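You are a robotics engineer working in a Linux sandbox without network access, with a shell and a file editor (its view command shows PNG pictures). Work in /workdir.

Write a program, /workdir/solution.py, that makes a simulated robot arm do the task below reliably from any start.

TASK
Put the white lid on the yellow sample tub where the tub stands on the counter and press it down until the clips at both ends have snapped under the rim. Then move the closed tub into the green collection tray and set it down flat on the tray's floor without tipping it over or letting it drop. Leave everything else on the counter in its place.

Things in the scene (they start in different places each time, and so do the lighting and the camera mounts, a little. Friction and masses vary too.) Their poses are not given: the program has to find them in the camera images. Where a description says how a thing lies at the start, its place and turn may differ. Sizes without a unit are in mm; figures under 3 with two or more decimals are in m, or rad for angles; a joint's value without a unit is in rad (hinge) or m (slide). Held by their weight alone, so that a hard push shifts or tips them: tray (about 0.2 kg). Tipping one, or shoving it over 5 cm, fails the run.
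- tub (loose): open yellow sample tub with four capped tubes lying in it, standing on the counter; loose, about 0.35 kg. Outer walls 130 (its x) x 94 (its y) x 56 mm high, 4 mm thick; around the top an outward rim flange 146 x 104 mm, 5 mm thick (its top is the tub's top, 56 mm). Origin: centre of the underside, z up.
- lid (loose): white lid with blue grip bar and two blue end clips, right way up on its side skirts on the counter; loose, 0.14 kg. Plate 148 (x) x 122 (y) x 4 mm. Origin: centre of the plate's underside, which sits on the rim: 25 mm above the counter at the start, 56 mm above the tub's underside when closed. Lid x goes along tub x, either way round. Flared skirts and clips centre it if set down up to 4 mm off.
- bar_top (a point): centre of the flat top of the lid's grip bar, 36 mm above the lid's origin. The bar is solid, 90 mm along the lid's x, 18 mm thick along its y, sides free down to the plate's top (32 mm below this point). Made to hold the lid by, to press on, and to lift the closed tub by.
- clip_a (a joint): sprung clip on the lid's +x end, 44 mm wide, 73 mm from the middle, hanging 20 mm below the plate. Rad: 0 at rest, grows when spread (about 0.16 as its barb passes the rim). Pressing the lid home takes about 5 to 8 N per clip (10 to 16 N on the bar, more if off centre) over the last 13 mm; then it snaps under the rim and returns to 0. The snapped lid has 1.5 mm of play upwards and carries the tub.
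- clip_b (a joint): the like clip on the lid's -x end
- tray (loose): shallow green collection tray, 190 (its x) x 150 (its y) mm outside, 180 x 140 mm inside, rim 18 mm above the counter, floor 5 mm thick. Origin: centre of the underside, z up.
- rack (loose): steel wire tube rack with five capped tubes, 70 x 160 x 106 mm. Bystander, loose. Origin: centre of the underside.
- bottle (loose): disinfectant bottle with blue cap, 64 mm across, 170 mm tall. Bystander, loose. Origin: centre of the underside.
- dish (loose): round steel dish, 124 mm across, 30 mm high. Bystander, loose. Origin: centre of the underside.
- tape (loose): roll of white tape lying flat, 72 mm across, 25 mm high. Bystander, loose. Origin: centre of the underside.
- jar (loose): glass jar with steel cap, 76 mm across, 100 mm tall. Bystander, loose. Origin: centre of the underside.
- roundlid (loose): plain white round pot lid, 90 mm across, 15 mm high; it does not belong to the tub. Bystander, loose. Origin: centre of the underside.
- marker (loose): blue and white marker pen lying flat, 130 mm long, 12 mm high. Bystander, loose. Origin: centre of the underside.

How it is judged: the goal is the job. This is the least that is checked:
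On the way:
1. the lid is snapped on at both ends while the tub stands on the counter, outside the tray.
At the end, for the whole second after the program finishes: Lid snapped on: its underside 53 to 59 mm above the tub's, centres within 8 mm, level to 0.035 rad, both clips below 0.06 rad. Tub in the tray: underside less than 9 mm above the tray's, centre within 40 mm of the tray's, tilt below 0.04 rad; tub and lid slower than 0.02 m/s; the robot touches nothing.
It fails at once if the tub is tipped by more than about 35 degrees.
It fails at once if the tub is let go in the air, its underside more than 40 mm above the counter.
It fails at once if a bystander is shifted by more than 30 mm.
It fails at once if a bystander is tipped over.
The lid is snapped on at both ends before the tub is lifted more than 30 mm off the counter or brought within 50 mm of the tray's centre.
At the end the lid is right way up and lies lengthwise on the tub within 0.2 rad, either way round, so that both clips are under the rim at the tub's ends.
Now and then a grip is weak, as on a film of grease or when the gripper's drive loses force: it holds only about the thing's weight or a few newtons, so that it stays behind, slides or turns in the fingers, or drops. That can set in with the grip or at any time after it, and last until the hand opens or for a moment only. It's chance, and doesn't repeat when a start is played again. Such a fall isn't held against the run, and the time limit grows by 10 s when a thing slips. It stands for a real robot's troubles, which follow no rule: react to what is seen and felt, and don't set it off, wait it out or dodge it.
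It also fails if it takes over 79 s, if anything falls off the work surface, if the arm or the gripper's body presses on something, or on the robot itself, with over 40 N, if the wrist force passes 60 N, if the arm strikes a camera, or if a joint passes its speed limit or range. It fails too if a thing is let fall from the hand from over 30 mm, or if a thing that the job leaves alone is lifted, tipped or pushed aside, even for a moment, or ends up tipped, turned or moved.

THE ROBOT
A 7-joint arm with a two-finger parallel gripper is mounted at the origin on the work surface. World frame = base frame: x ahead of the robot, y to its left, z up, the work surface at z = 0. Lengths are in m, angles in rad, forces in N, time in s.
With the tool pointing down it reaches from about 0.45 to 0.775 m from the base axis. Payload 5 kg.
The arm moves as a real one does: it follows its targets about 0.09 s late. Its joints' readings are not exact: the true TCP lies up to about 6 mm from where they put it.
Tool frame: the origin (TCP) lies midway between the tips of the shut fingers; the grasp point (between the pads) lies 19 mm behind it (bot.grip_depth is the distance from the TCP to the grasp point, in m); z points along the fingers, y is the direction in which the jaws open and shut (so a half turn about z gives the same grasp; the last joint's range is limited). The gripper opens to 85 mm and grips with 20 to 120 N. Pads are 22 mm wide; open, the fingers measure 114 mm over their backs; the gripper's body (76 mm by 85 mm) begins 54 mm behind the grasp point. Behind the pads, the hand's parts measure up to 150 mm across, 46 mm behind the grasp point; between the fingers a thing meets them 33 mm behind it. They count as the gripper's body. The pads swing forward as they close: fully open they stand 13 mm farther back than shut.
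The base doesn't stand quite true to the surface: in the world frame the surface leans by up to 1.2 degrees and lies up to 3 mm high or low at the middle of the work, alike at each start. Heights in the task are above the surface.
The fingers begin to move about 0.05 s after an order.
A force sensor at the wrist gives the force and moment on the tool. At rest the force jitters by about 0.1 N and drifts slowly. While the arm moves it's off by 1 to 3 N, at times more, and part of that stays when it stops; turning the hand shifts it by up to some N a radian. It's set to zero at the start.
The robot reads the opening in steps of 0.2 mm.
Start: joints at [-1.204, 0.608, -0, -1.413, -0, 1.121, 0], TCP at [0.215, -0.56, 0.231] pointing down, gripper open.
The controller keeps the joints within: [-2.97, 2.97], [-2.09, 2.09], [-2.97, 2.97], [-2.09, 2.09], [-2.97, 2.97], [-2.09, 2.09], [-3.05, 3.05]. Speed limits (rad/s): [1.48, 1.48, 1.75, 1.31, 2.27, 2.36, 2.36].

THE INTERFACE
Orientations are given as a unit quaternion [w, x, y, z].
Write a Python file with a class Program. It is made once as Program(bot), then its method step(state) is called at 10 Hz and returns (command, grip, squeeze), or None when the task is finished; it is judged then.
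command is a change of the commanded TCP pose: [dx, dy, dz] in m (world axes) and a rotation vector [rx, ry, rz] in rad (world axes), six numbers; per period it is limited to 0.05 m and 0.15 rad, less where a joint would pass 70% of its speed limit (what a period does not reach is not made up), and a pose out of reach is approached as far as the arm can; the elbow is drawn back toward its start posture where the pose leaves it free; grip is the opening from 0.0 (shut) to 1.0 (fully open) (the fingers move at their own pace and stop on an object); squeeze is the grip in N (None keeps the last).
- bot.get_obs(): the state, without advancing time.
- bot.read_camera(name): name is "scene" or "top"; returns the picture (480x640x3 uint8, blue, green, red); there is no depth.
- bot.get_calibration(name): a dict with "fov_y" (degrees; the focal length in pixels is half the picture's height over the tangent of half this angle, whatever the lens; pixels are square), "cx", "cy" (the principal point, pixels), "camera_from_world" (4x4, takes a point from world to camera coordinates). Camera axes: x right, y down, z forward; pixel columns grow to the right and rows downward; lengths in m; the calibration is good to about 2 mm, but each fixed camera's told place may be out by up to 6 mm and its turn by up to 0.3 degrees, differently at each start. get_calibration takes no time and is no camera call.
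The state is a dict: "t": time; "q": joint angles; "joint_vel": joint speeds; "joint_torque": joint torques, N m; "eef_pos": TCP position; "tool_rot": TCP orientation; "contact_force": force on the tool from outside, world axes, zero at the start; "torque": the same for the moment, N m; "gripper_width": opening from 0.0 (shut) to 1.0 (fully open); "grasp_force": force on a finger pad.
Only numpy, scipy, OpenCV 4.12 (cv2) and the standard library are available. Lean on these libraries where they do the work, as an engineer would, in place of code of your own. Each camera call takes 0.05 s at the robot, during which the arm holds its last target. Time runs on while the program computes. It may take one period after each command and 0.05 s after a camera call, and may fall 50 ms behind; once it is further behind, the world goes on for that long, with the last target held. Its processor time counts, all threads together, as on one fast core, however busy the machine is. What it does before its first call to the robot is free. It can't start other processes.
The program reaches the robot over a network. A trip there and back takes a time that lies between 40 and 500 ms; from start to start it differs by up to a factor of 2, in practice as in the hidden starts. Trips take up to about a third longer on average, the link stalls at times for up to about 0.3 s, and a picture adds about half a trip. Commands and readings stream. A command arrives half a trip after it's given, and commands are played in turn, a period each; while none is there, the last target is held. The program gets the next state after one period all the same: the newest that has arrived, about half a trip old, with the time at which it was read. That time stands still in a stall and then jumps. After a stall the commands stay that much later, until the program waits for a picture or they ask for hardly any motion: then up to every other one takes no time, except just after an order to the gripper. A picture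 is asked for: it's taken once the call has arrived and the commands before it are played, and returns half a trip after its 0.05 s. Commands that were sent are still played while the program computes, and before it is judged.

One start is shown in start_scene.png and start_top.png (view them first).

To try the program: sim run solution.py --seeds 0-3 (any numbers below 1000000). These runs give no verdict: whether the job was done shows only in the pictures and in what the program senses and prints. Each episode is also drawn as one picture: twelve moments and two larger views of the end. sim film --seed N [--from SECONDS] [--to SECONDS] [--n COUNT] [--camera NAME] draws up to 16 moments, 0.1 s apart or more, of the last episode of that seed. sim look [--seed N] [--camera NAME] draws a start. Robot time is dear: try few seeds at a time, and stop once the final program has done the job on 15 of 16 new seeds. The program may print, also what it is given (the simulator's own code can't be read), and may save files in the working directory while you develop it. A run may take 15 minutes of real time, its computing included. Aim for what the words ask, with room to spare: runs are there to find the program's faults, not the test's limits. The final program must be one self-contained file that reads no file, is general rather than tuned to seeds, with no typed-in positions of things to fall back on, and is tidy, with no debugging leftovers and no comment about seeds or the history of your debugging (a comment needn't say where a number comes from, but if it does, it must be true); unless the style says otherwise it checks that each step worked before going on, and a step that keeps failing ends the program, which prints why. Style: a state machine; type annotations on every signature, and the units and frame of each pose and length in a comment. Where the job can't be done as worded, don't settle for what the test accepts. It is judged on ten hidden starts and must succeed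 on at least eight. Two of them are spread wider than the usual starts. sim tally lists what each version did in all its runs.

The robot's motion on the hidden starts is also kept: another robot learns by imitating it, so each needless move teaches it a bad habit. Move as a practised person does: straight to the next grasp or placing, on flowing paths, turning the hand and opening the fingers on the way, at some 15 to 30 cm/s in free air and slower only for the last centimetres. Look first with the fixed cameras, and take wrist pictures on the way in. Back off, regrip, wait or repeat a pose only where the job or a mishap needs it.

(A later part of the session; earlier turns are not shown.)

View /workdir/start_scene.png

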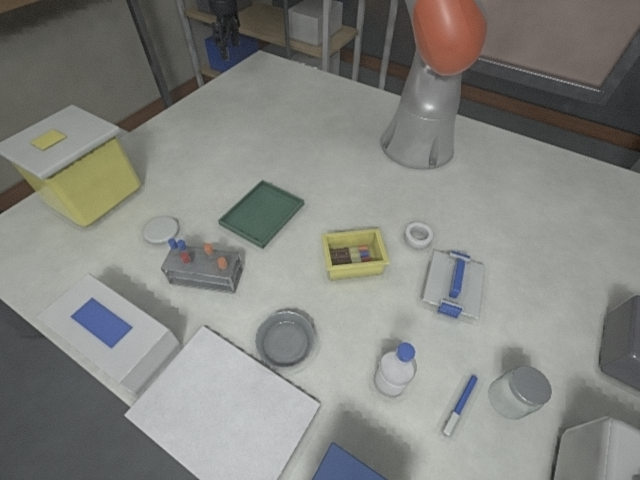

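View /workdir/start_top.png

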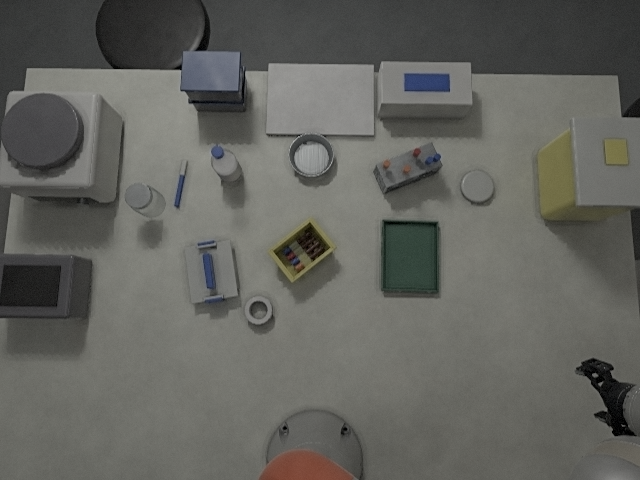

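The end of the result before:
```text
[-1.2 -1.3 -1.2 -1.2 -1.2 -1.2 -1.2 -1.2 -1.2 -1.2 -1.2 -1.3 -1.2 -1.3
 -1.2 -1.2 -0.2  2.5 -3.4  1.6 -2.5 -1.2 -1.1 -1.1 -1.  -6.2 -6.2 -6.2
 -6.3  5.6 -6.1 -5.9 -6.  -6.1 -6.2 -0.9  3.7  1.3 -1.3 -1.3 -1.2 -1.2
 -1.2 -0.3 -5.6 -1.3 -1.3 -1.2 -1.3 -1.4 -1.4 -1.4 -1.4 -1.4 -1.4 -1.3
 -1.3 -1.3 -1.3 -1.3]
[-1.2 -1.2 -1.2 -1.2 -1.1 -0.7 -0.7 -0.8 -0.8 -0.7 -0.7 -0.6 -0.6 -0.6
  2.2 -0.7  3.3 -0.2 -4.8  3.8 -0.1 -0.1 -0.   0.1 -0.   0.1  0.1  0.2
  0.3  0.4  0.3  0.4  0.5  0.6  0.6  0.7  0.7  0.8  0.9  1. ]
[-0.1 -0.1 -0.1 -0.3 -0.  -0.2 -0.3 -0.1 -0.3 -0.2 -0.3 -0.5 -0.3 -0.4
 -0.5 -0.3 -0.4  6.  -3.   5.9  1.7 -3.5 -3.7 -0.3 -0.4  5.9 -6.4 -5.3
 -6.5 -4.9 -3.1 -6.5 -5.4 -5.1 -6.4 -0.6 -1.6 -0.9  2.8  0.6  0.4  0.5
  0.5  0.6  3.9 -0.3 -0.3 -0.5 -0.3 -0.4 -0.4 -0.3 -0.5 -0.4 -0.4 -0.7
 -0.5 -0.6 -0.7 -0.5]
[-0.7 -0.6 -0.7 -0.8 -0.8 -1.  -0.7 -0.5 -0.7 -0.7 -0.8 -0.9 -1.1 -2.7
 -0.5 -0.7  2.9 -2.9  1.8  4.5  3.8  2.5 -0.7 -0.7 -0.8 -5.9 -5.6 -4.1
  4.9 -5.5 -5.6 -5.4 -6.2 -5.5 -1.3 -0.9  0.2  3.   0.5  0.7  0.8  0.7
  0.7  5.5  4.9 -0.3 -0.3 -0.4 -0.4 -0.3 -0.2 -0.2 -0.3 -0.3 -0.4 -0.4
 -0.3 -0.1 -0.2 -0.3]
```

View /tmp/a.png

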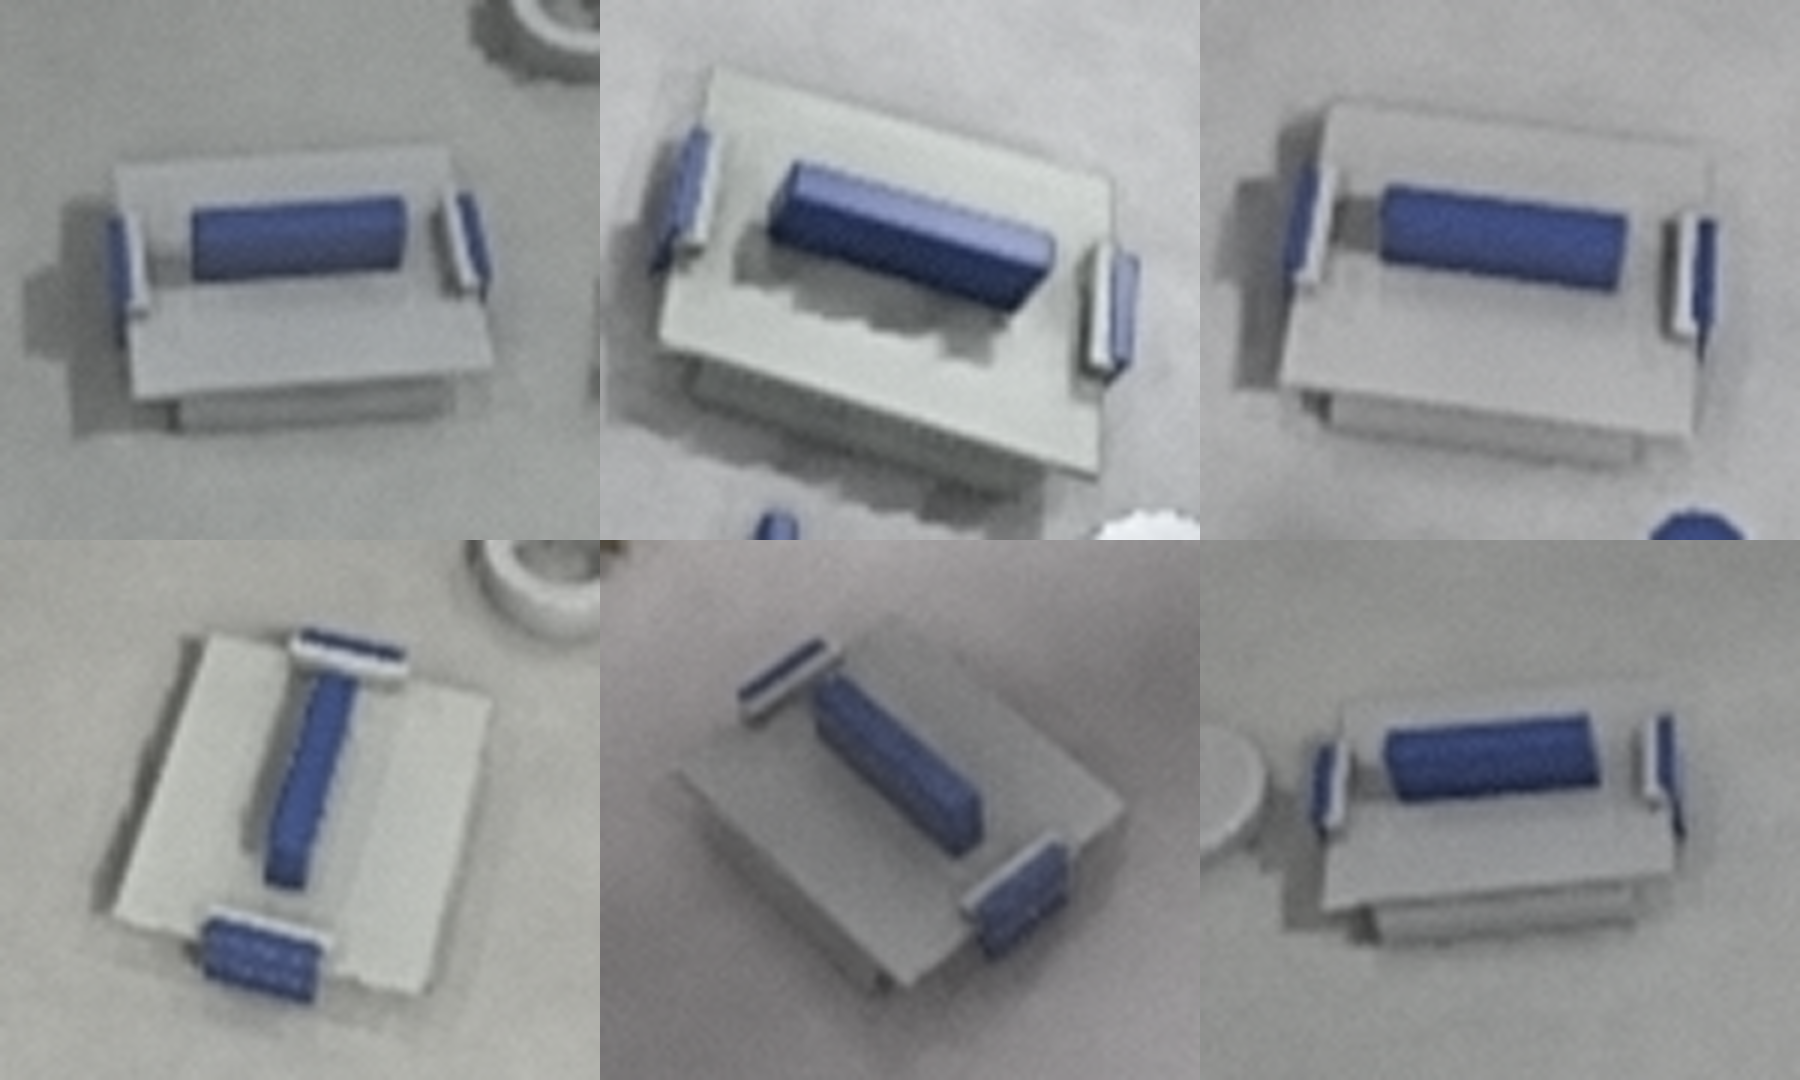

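```bash
cd /workdir; cat > vis.py <<'E'
from __future__ import annotations
from dataclasses import dataclass
import itertools
import cv2, numpy as np
from scipy.spatial.transform import Rotation
cv2.setNumThreads(1)
Array=np.ndarray

def make_pose(pos, rot):
    p=np.eye(4); p[:3,:3]=rot; p[:3,3]=pos; return p
def turn(v): return cv2.Rodrigues(np.asarray(v,float))[0]
def apply(T,p): return p@T[:3,:3].T+T[:3,3]
def nudge(T,d): return make_pose(T[:3,3]+d[:3],turn(d[3:])@T[:3,:3])

class View:
    def __init__(s,img,cal):
        f=img.shape[0]/2/np.tan(np.radians(cal['fov_y'])/2)
        s.K=np.array([[f,0,cal['cx']],[0,f,cal['cy']],[0,0,1]])
        s.T=np.array(cal['camera_from_world']); s.eye=np.linalg.inv(s.T)[:3,3]
        s.img=img
        b,g,r=cv2.split(img.astype(np.float32))
        s.chroma=cv2.merge([b-(g+r)/2,g-r])
    def project(s,p):
        c=apply(s.T,p)@s.K.T; return c[...,:2]/c[...,2:]
    def cast(s,px,z):
        d=np.c_[px,np.ones(len(px))]@np.linalg.inv(s.K).T@s.T[:3,:3]
        return s.eye+d*((z-s.eye[2])/d[:,2:])

def boxes(rows): return np.array(rows,float)/1000
def mirror(rows,axis):
    out=[]
    for r in rows:
        m=list(r); m[2*axis],m[2*axis+1]=-r[2*axis+1],-r[2*axis]; out+=[list(r),m]
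    return out
def lid_model(xo=78,zt=22,zb=-20,xp=66,zp=22,yp=25,xi=74):
    return [('plain',boxes([[-74,74,-61,61,0,4]]+mirror([[-50,50,54,59,-25,0]],1)+mirror([[xp,xi,-yp,yp,4,zp]],0))),
            ('blue',boxes([[-45,45,-9,9,4,36]]+mirror([[xi,xo,-22,22,zb,zt]],0)))]
TUB=[('yellow',boxes(mirror([[61,65,-47,47,0,51],[61,73,-52,52,51,56]],0)+mirror([[-61,61,43,47,0,51],[-61,61,43,52,51,56]],1))),
     ('skip',boxes([[-61,61,-43,43,0,28]]))]
TRAY=[('green',boxes(mirror([[90,95,-75,75,0,18]],0)+mirror([[-90,90,70,75,0,18]],1)+[[-90,90,-70,70,0,5]]))]

def faces(model,eye):
    kinds=[k for k,b in model for _ in b]; B=np.vstack([b for _,b in model]).reshape(-1,3,2)
    n=len(B)
    below=B[:,None,:,1]<=B[None,:,:,0]+1e-9   # i below j on axis
    behind=below&(eye>=B[:,None,:,1]) | below.transpose(1,0,2)&(eye<=B[:,None,:,0])  # i behind j
    behind=behind.any(2); behind&=~behind.T
    todo=list(range(n)); quads=[];ks=[]
    while todo:
        i=todo.pop(int(np.argmin(behind[np.ix_(todo,todo)].sum(0))))
        for a in range(3):
            if B[i,a,0]<=eye[a]<=B[i,a,1]: continue
            q=np.zeros((4,3)); q[:,a]=B[i,a,int(eye[a]>B[i,a,1])]
            q[:,(a+1)%3]=B[i,(a+1)%3,[0,0,1,1]]; q[:,(a+2)%3]=B[i,(a+2)%3,[0,1,1,0]]
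            quads.append(q); ks.append(kinds[i])
    return np.array(quads),ks
E
python3 - <<'E'
import pickle,cv2,numpy as np
import sys; sys.path.insert(0,'/workdir')
from vis import *
d=pickle.load(open('/workdir/data/s00.pkl','rb'))
v=View(d['scene'],d['cal']['scene'])
c=v.chroma[195:285,295:495]
cv2.imwrite('/tmp/a.png',cv2.resize(np.vstack([c[...,0]*1.5+128,c[...,1]*4+128,v.img[195:285,295:495,1]]),None,fx=7,fy=6,interpolation=cv2.INTER_NEAREST))
E
```

View /tmp/a.png

```text
[ WARN:0@0.278] global loadsave.cpp:1063 imwrite_ Unsupported depth image for selected encoder is fallbacked to CV_8U.
```

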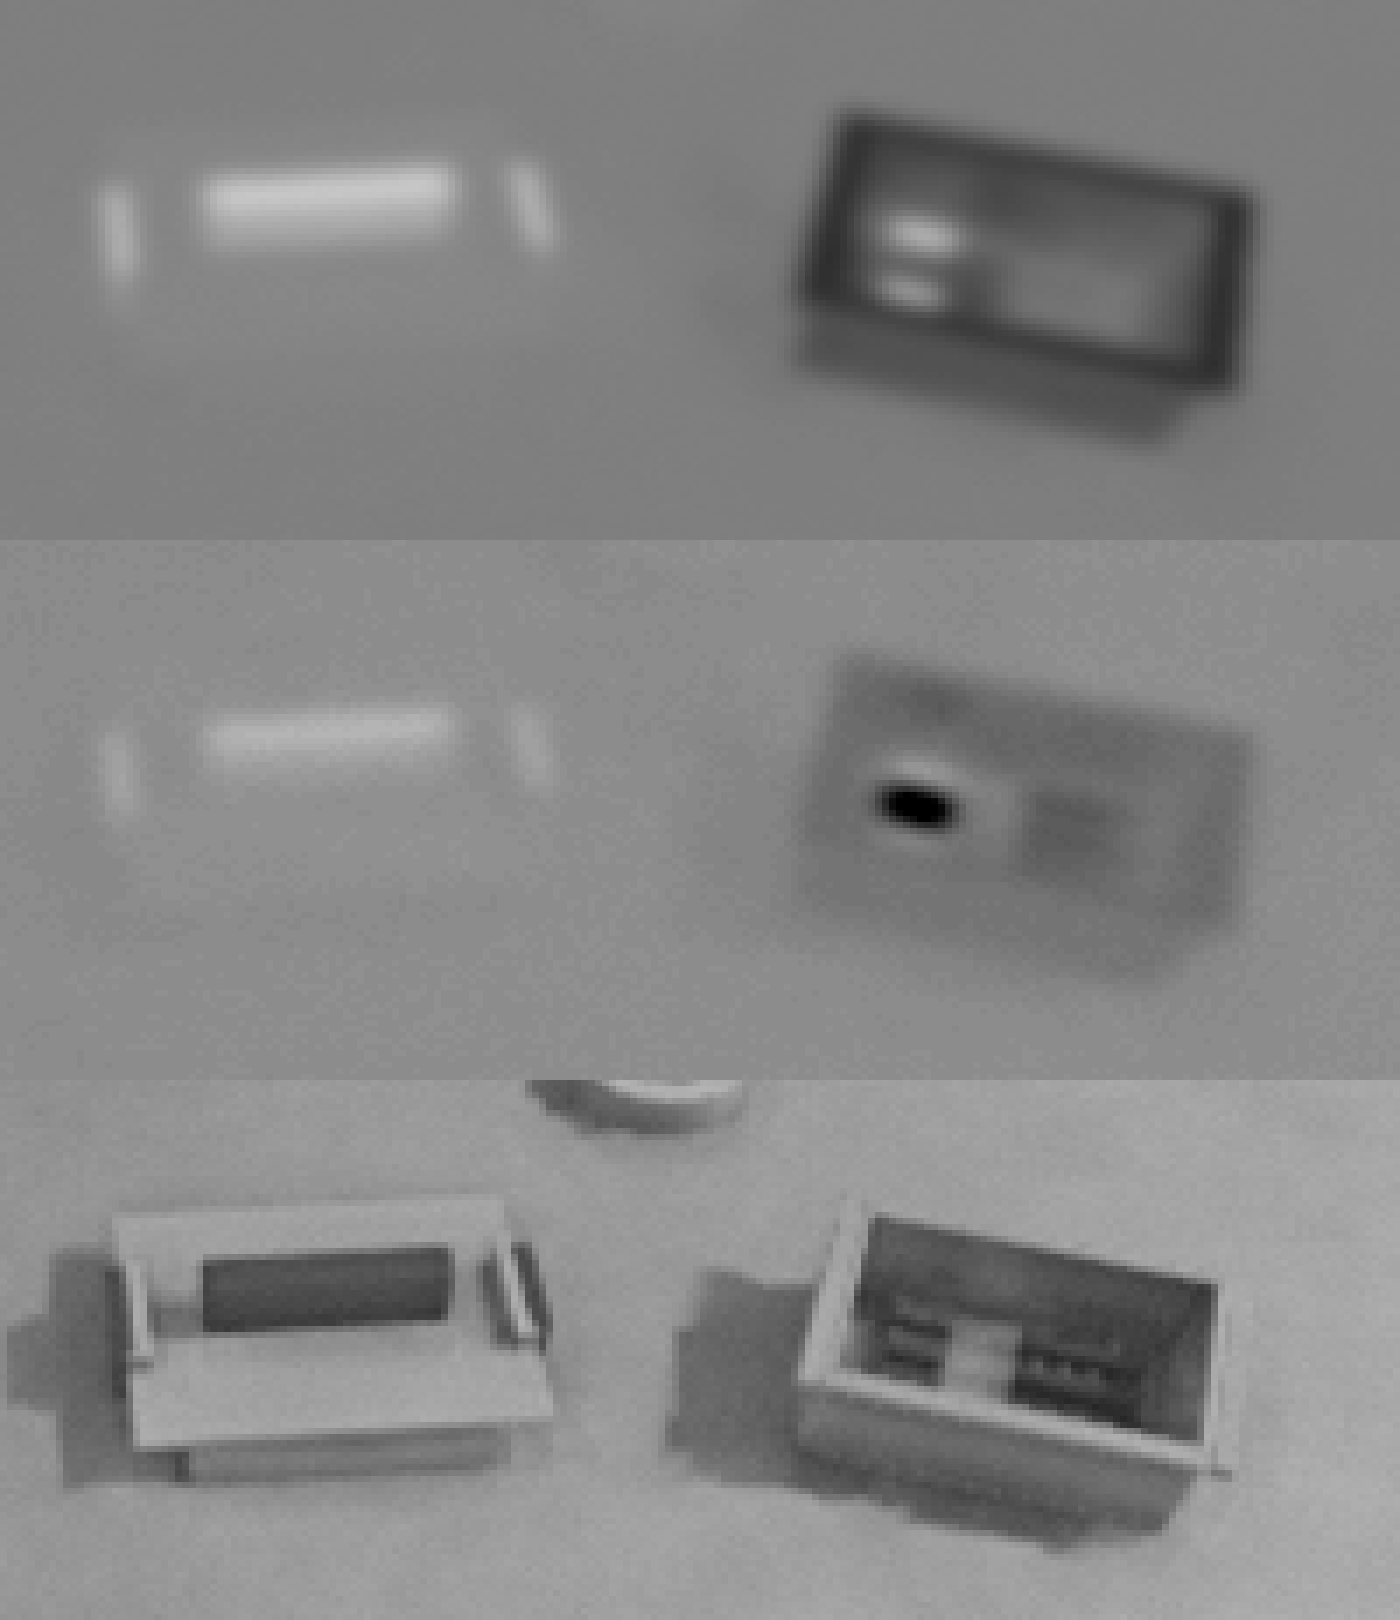

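```bash
cd /workdir; cat >> vis.py <<'E'

SS=4
CH=1.3;LS=.6
def smooth(a,s): return cv2.GaussianBlur(a,(0,0),s,borderType=cv2.BORDER_REPLICATE)
def bandpass(a): return a-smooth(a,2.0)

class Patch:
    def __init__(s,view,bodies,which,margin=7):
        s.view=view; s.which=which
        s.quads=[];kinds=[]
        for model,pose in bodies:
            q,k=faces(model,apply(np.linalg.inv(pose),view.eye)); s.quads.append(q); kinds+=k
        s.poses=[p for _,p in bodies]
        s.kinds=np.array(['ground']+kinds)
        px=view.project(apply(s.poses[which],s.quads[which].reshape(-1,3)))
        s.lo=np.clip(px.min(0)-margin,0,(630,470)).astype(int); hi=np.clip(px.max(0)+margin,s.lo+8,(640,480)).astype(int)
        s.w,s.h=hi-s.lo
        win=np.s_[s.lo[1]:hi[1],s.lo[0]:hi[0]]
        s.lum=bandpass(smooth(view.img[win].astype(np.float32)@np.float32([.114,.587,.299]),.6)).ravel()
        s.chr=view.chroma[win][...,0].ravel()
        yy,xx=np.indices((s.h*SS,s.w*SS)); s.cell=((yy//SS)*s.w+xx//SS)*len(s.kinds)
    def labels(s,pose):
        out=np.zeros((s.h*SS,s.w*SS),np.uint8); n=0
        for i,q in enumerate(s.quads):
            px=s.view.project(apply(pose if i==s.which else s.poses[i],q))
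            for poly in np.round(((px-s.lo+.5)*SS-.5)*16).astype(np.int32):
                n+=1; cv2.fillConvexPoly(out,poly,n,cv2.LINE_8,4)
        return out
    def shade(s,labels,colours):
        im=cv2.resize(cv2.LUT(cv2.merge([labels,labels]),colours),(s.w,s.h),interpolation=cv2.INTER_AREA)
        return np.r_[bandpass(smooth(im[...,0],.8)).ravel(),smooth(im[...,1],CH).ravel()]
    def system(s,pose,axes):
        n=len(s.kinds); lab=s.labels(pose)
        cov=np.bincount((s.cell+lab).ravel(),minlength=s.h*s.w*n).reshape(s.h,s.w,n).astype(np.float32)/SS**2
        use=(cv2.dilate(cov[...,s.kinds=='skip'].sum(2),np.ones((3,3)))<.05)&(cv2.erode(cov[...,0],np.ones((9,9)))<.95)
        use=use.ravel()
        live=np.flatnonzero(cov.sum((0,1))>.5); c=np.ascontiguousarray(cov[...,live]); m=len(live)
        colours=np.zeros((256,1,2),np.float32); parts=[]
        for ch,(A,y,sig) in enumerate(((bandpass(smooth(c,.8)),s.lum,3.),(smooth(c,CH),s.chr,3.))):
            A=A.reshape(-1,m)[use].astype(float); y=y[use]; w=np.ones(len(y))
            for _ in range(2):
                Aw=A*w[:,None]; N=np.linalg.inv(Aw.T@A+.02*np.eye(m)); col=N@(Aw.T@y); r=y-A@col; w=1/(1+(r/sig)**2)
            colours[live,0,ch]=col; parts.append((A,N,r,w,sig))
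        J=[]
        for a in axes:
            d=np.zeros(6); d[a]=.001 if a<3 else .02
            J.append((s.shade(s.labels(nudge(pose,d)),colours)-s.shade(s.labels(nudge(pose,-d)),colours))/(2*d[a]))
        s.dbg=(s.shade(lab,colours),use)
        s.cost=sum(np.log1p((r/sig)**2).mean() for A,N,r,w,sig in parts)
        if not len(axes): return
        J=np.array(J).T.reshape(2,-1,len(axes)); H=0;g=0
        for Jc,(A,N,r,w,sig) in zip(J,parts):
            Jc=Jc[use]; Aw=A*w[:,None]; Jc=Jc-A@np.linalg.solve(Aw.T@A+.02*np.eye(m),Aw.T@Jc)
            Jw=Jc*(w/sig**2/30)[:,None]; H=H+Jw.T@Jc; g=g+Jw.T@r
        return H,g
    def picture(s):
        syn,use=s.dbg; a=np.r_[s.lum,s.chr]; u=np.r_[use,use]
        k=np.r_[np.full(len(use),3.),np.full(len(use),1.5)]
        return np.clip(128+np.hstack([(x*k).reshape(2*s.h,s.w) for x in(a,syn*u,(a-syn)*u)]),0,255).astype(np.uint8)

def fit(views,bodies,which,std,iters=8):
    std=np.array(std,float); axes=np.flatnonzero(std); P=[Patch(v,bodies,which) for v in views]
    x=np.zeros(6); p0=bodies[which][1]
    for it in range(iters):
        H=np.diag(1/std[axes]**2); g=-H@x[axes]
        for p in P:
            h,gg=p.system(nudge(p0,x),axes); H=H+h; g=g+gg
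        d=np.linalg.solve(H,g); x[axes]+=d*1.2
        if np.abs(d*np.where(axes<3,1,.07)).max()<.0001: break
    return nudge(p0,x),np.sqrt(np.diag(np.linalg.inv(H))),P,it

def blobs(view,mask,z,minpx):
    cs,_=cv2.findContours(mask.astype(np.uint8),cv2.RETR_EXTERNAL,cv2.CHAIN_APPROX_NONE); out=[]
    for c in cs:
        if cv2.contourArea(c)<minpx: continue
        p=view.cast(c[:,0].astype(float),z)[:,:2]
        (x,y),(a,b),ang=cv2.minAreaRect((p*1000).astype(np.float32))
        if a<b: a,b,ang=b,a,ang+90
        out.append((np.array([x,y])/1000,a/1000,b/1000,np.radians(ang)))
    return out
def flat(xy,yaw,z=0): return make_pose([*xy,z],turn([0,0,yaw]))
def coarse(v):
    img=v.img.astype(np.float32); g=np.median(img[150:400,100:540].reshape(-1,3),0)
    b,gr,r=cv2.split(smooth(img*g.mean()/g,.8)); tot=b+gr+r+30
    Y=(np.minimum(gr,r)-b)/tot; G=(gr-r-np.maximum(b-gr,0))/tot; B=(b-np.maximum(gr,r))/tot
    best=lambda L,a,b:min(L,key=lambda o:abs(o[1]-a)+abs(o[2]-b))
    tub=best(blobs(v,Y>.07,.05,300),.15,.108); tray=best(blobs(v,G>.04,.012,300),.19,.15)
    bl=blobs(v,B>.06,.05,3)
    def sc(o):
        u=np.array([np.cos(o[3]),np.sin(o[3])])
        return abs(o[1]-.092)+abs(o[2]-.022)+sum(min(np.linalg.norm(q[0]-o[0]-s*.076*u) for q in bl) for s in(1,-1))
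    lid=min(bl,key=sc)
    return {'tub':flat(tub[0],tub[3]),'tray':flat(tray[0],tray[3]),'lid':flat(lid[0],lid[3],.025)},(tub[1:3],tray[1:3],lid[1:3],sc(lid))
def yaw(T): return np.arctan2(T[1,0],T[0,0])
E
cat > t1.py <<'E'
from vis import *
import pickle,time
np.set_printoptions(precision=1,suppress=True,linewidth=200)
M={'tub':TUB,'lid':lid_model(),'tray':TRAY};pics=[];R={}
for i in range(12):
    d=pickle.load(open(f'data/s{i:02d}.pkl','rb')); V=[View(d[n],d['cal'][n]) for n in('top','scene')]
    c,info=coarse(V[0]); #print(info)
    for k in M:
        t=time.process_time()
        p,sd,P,it=fit(V,[(M[k],c[k])],0,[.02,.02,.02,0,0,.2],12)
        o=[fit([v],[(M[k],p)],0,[.02,.02,0,0,0,.2]) for v in V]
        R[i,k]=(p,[a[0] for a in o])
        print(i,k,p[:3,3]*1000,it,sd*1000,'top-scene',(o[0][0]-o[1][0])[:2,3]*1000,round(np.degrees(yaw(o[0][0])-yaw(o[1][0])),2),round(time.process_time()-t,2))
        if i<2:
            for a in o: 
                im=a[2][0].picture(); pics.append(cv2.copyMakeBorder(im,0,max(0,250-im.shape[0]),0,max(0,380-im.shape[1]),0)[:250,:380])
pickle.dump(R,open('data/R.pkl','wb'))
cv2.imwrite('/tmp/a.png',cv2.resize(np.vstack([np.hstack(pics[j:j+2]) for j in (0,2,8)]),None,fx=2.4,fy=2.4))
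E
OPENBLAS_NUM_THREADS=1 python3 t1.py
```

View /tmp/a.png

```text
0 tub [399.1 240.    8.5] 11 [0.3 0.3 0.6 3.7] top-scene [ 1.4 -0.9] 0.16 0.16
0 lid [491.5  12.8  36.2] 11 [0.2 0.2 0.4 5. ] top-scene [1.9 0.5] -0.39 0.18
0 tray [ 396.5 -426.8   13.4] 11 [0.7 0.5 0.7 4.2] top-scene [ 3.2 -1.3] -0.52 0.21
1 tub [418.2  86.7  -0.2] 1 [0.4 0.3 0.5 4.1] top-scene [-2.5  8. ] 0.14 0.08
1 lid [532.1 344.8  19.9] 11 [0.3 0.2 0.5 4.3] top-scene [-1.7  3.7] -0.36 0.22
1 tray [ 384.  -211.9   -1.5] 11 [0.6 0.5 0.8 4.2] top-scene [-1.4  0.4] -0.55 0.18
2 tub [ 422.2 -402.2    3.6] 3 [0.5 0.6 1.  5.5] top-scene [ 2.4 -8.4] 0.21 0.09
2 lid [650.6  96.6  29.4] 7 [0.2 0.1 0.4 3.9] top-scene [ 0.4 -0.3] -0.07 0.11
2 tray [560.8 352.4   3.9] 9 [0.2 0.3 0.4 2.3] top-scene [0.3 1.8] -0.16 0.23
3 tub [445.1 258.6   4.1] 10 [0.4 0.2 0.6 3. ] top-scene [ 0.2 -2. ] -0.05 0.15
3 lid [541.8  59.8  22.3] 10 [0.3 0.2 0.6 4. ] top-scene [ 0.8 -4. ] -0.24 0.17
3 tray [ 384.4 -335.1   -6.4] 9 [0.5 0.6 0.8 3.9] top-scene [ 1.3 -3.3] -0.1 0.16
4 tub [ 444.3 -329.8    2. ] 7 [0.4 0.5 0.7 4.4] top-scene [-1.2  3.1] -0.66 0.11
4 lid [577.1 -70.4  22.1] 5 [0.3 0.3 0.6 5.3] top-scene [-0.   0.4] -0.27 0.1
4 tray [531.5 364.1   7.1] 11 [0.4 0.2 0.6 2.2] top-scene [-1.8  0.5] -0.33 0.21
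5 tub [400.8 452.4   6.5] 10 [0.4 0.2 0.5 2.6] top-scene [0.7 1.5] -0.04 0.16
5 lid [ 558.5 -334.9   22. ] 9 [0.3 0.3 0.4 4.9] top-scene [-1.5  2.7] -0.54 0.17
5 tray [434.8  48.6   2.8] 9 [0.3 0.3 0.5 2.5] top-scene [-0.1 -1.1] -0.3 0.18
6 tub [410.4 286.   -1.8] 5 [0.4 0.3 0.6 3.1] top-scene [-0.1 -1.4] 0.01 0.11
6 lid [ 528.9 -219.8   18.9] 10 [0.3 0.4 0.7 6.2] top-scene [-0.5  1.4] -0.08 0.17
6 tray [533.2  88.5   4.6] 9 [0.4 0.2 0.6 2.5] top-scene [-0.4 -0.8] 0.17 0.16
7 tub [445.3 433.4   6.6] 11 [0.5 0.3 0.7 3.7] top-scene [-0.2 -5.8] 0.33 0.22
7 lid [518.9 111.6  20.7] 7 [0.2 0.2 0.4 4.3] top-scene [ 2.8 -2.8] -0.06 0.2
7 tray [ 484.3 -401.5    1.4] 11 [0.4 0.6 0.6 3.3] top-scene [ 2.2 -2.5] -0.09 0.21
8 tub [ 475.5 -394.4   -2.9] 6 [0.5 0.6 0.9 5.9] top-scene [-0.6 -0.5] -0.13 0.1
8 lid [374.9 305.8  20. ] 11 [0.3 0.3 0.6 5.5] top-scene [-0.1  0.2] -0.12 0.15
8 tray [596.7  40.7  -2.2] 9 [0.5 0.3 0.8 2.7] top-scene [-2.4  1.7] -0.14 0.2
9 tub [467.8  65.9   2.8] 6 [0.5 0.3 0.7 4.4] top-scene [ 0.8 -2.8] 0.04 0.1
9 lid [538.4 411.8  32.8] 11 [0.2 0.2 0.4 3.3] top-scene [ 2.4 -0.6] -0.2 0.23
9 tray [ 444.9 -368.2    1.5] 6 [0.5 0.5 0.7 3.6] top-scene [ 3.4 -1.9] -0.78 0.16
10 tub [396.8 438.2   3.5] 11 [0.3 0.2 0.4 2.9] top-scene [ 0.3 -2. ] 0.07 0.18
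10 lid [ 573.7 -115.    20.5] 6 [0.3 0.3 0.4 4.2] top-scene [ 0.6 -2.8] 0.05 0.15
10 tray [ 542.6 -319.9   -7. ] 11 [0.6 0.6 0.9 3.3] top-scene [ 5.4 -1.5] -0.38 0.21
11 tub [ 326.  -402.5    0.7] 5 [0.4 0.5 0.6 3.5] top-scene [-2.3  4.3] -0.26 0.12
11 lid [501.1 280.1  21.1] 7 [0.3 0.2 0.4 4. ] top-scene [-0.4  1.2] 0.03 0.17
11 tray [584.2  17.7   2.8] 11 [0.3 0.3 0.6 2.4] top-scene [-0.3  0.2] -0.32 0.18
```

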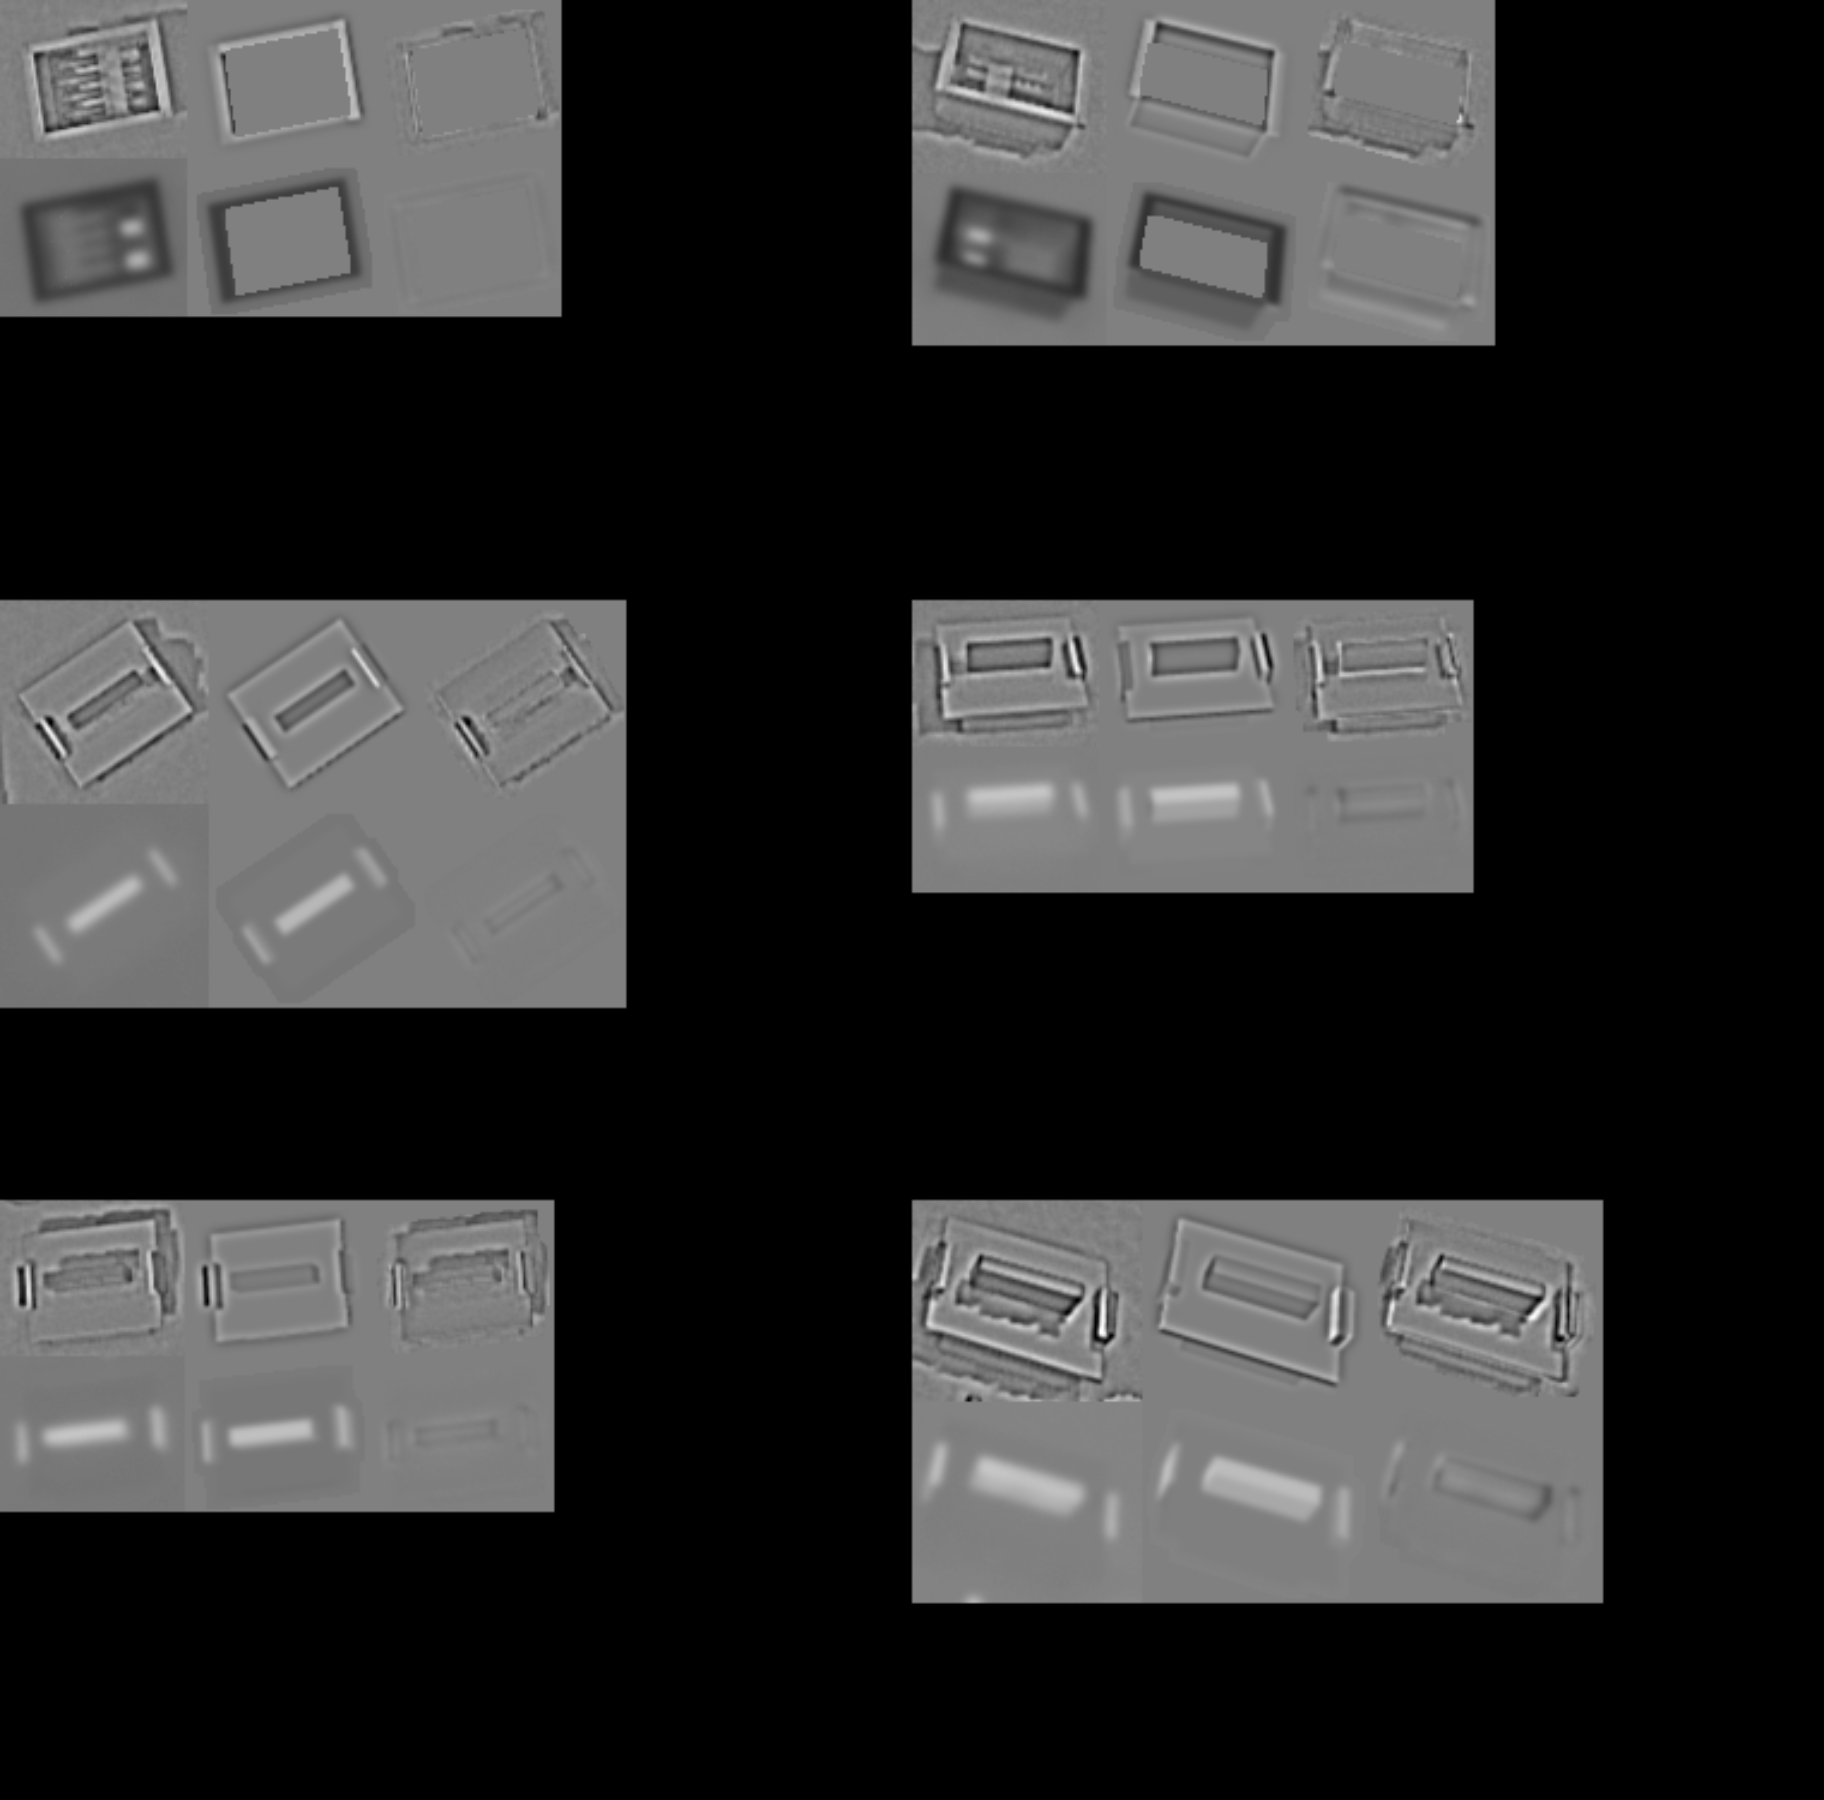

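```bash
cd /workdir; python3 - <<'E'
s=open('vis.py').read()
s=s.replace("def system(s,pose,axes):","def system(s,pose,axes,fine=True):")
s=s.replace("s.lum,3.),(smooth(c,CH),s.chr,3.)","s.lum,4. if fine else 40.),(smooth(c,CH),s.chr,3. if fine else 10.)")
s=s.replace("smooth(c,.8)","smooth(c,LS)").replace("smooth(im[...,0],.8)","smooth(im[...,0],LS)").replace("LS=.6","LS=.8")
s=s.replace("    for it in range(iters):","    fine=False\n    for it in range(iters):").replace("p.system(nudge(p0,x),axes)","p.system(nudge(p0,x),axes,fine)")
s=s.replace("        if np.abs(d*np.where(axes<3,1,.07)).max()<.0001: break","        m=np.abs(d*np.where(axes<3,1,.07)).max()\n        if fine and m<.00015: break\n        fine=fine or m<.0006")
open('vis.py','w').write(s)
E
cat > t2.py <<'E'
import vis
from vis import *
import pickle,time
np.set_printoptions(precision=2,suppress=True,linewidth=200)
R=pickle.load(open('data/R.pkl','rb'))
VV=[]
for i in range(12):
    d=pickle.load(open(f'data/s{i:02d}.pkl','rb')); VV.append([View(d[n],d['cal'][n]) for n in('top','scene')])
par=dict(xo=78,zt=22,zb=-20,xp=66,zp=22,yp=25,xi=74,CH=1.3,LS=.8)
def model(par):
    vis.CH=par['CH'];vis.LS=par['LS']; return lid_model(**{k:v for k,v in par.items() if k.islower()})
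def cost(par):
    m=model(par);c=0
    for (v,p) in S:
        P=Patch(v,[(m,p)],0);P.system(p,[]);c+=P.cost
    return c/len(S)
for rnd in range(4):
    m=model(par)
    S=[(v,fit([v],[(m,R[i,'lid'][0])],0,[.02,.02,0,0,0,.2],14)[0]) for i in range(12) for v in VV[i]]
    best=cost(par)
    for k in par:
        st=(.07 if k.isupper() else 1 if k[0]=='x' else 2)*(1 if rnd<2 else .5)
        for sg in(1,-1):
            while True:
                q=dict(par);q[k]+=sg*st;c=cost(q)
                if c<best-1e-4:best,par=c,q
                else:break
    print(best,par)
m=model(par);pics=[]
for v,p in S[:12]:
    P=Patch(v,[(m,p)],0);P.system(p,[]);im=P.picture();pics.append(cv2.copyMakeBorder(im,0,max(0,180-im.shape[0]),0,max(0,280-im.shape[1]),0)[:180,:280])
cv2.imwrite('/tmp/a.png',cv2.resize(np.vstack([np.hstack(pics[j:j+3]) for j in (0,3,6,9)]),None,fx=2.3,fy=2.3))
E
OPENBLAS_NUM_THREADS=1 python3 t2.py
```

View /tmp/a.png

```text
0.6675492591622745 {'xo': 77, 'zt': 26, 'zb': -20, 'xp': 70, 'zp': 18, 'yp': 23, 'xi': 74, 'CH': 1.9300000000000006, 'LS': 0.8}
0.6483403035059673 {'xo': 77, 'zt': 22, 'zb': -20, 'xp': 70, 'zp': 18, 'yp': 21, 'xi': 74, 'CH': 2.0000000000000004, 'LS': 0.8}
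0.6366531532796096 {'xo': 77.5, 'zt': 21.0, 'zb': -20, 'xp': 70.5, 'zp': 18, 'yp': 21, 'xi': 74, 'CH': 2.0000000000000004, 'LS': 0.765}
0.6348942928811059 {'xo': 77.5, 'zt': 21.0, 'zb': -20, 'xp': 70.5, 'zp': 18, 'yp': 21, 'xi': 74, 'CH': 2.0000000000000004, 'LS': 0.765}
```

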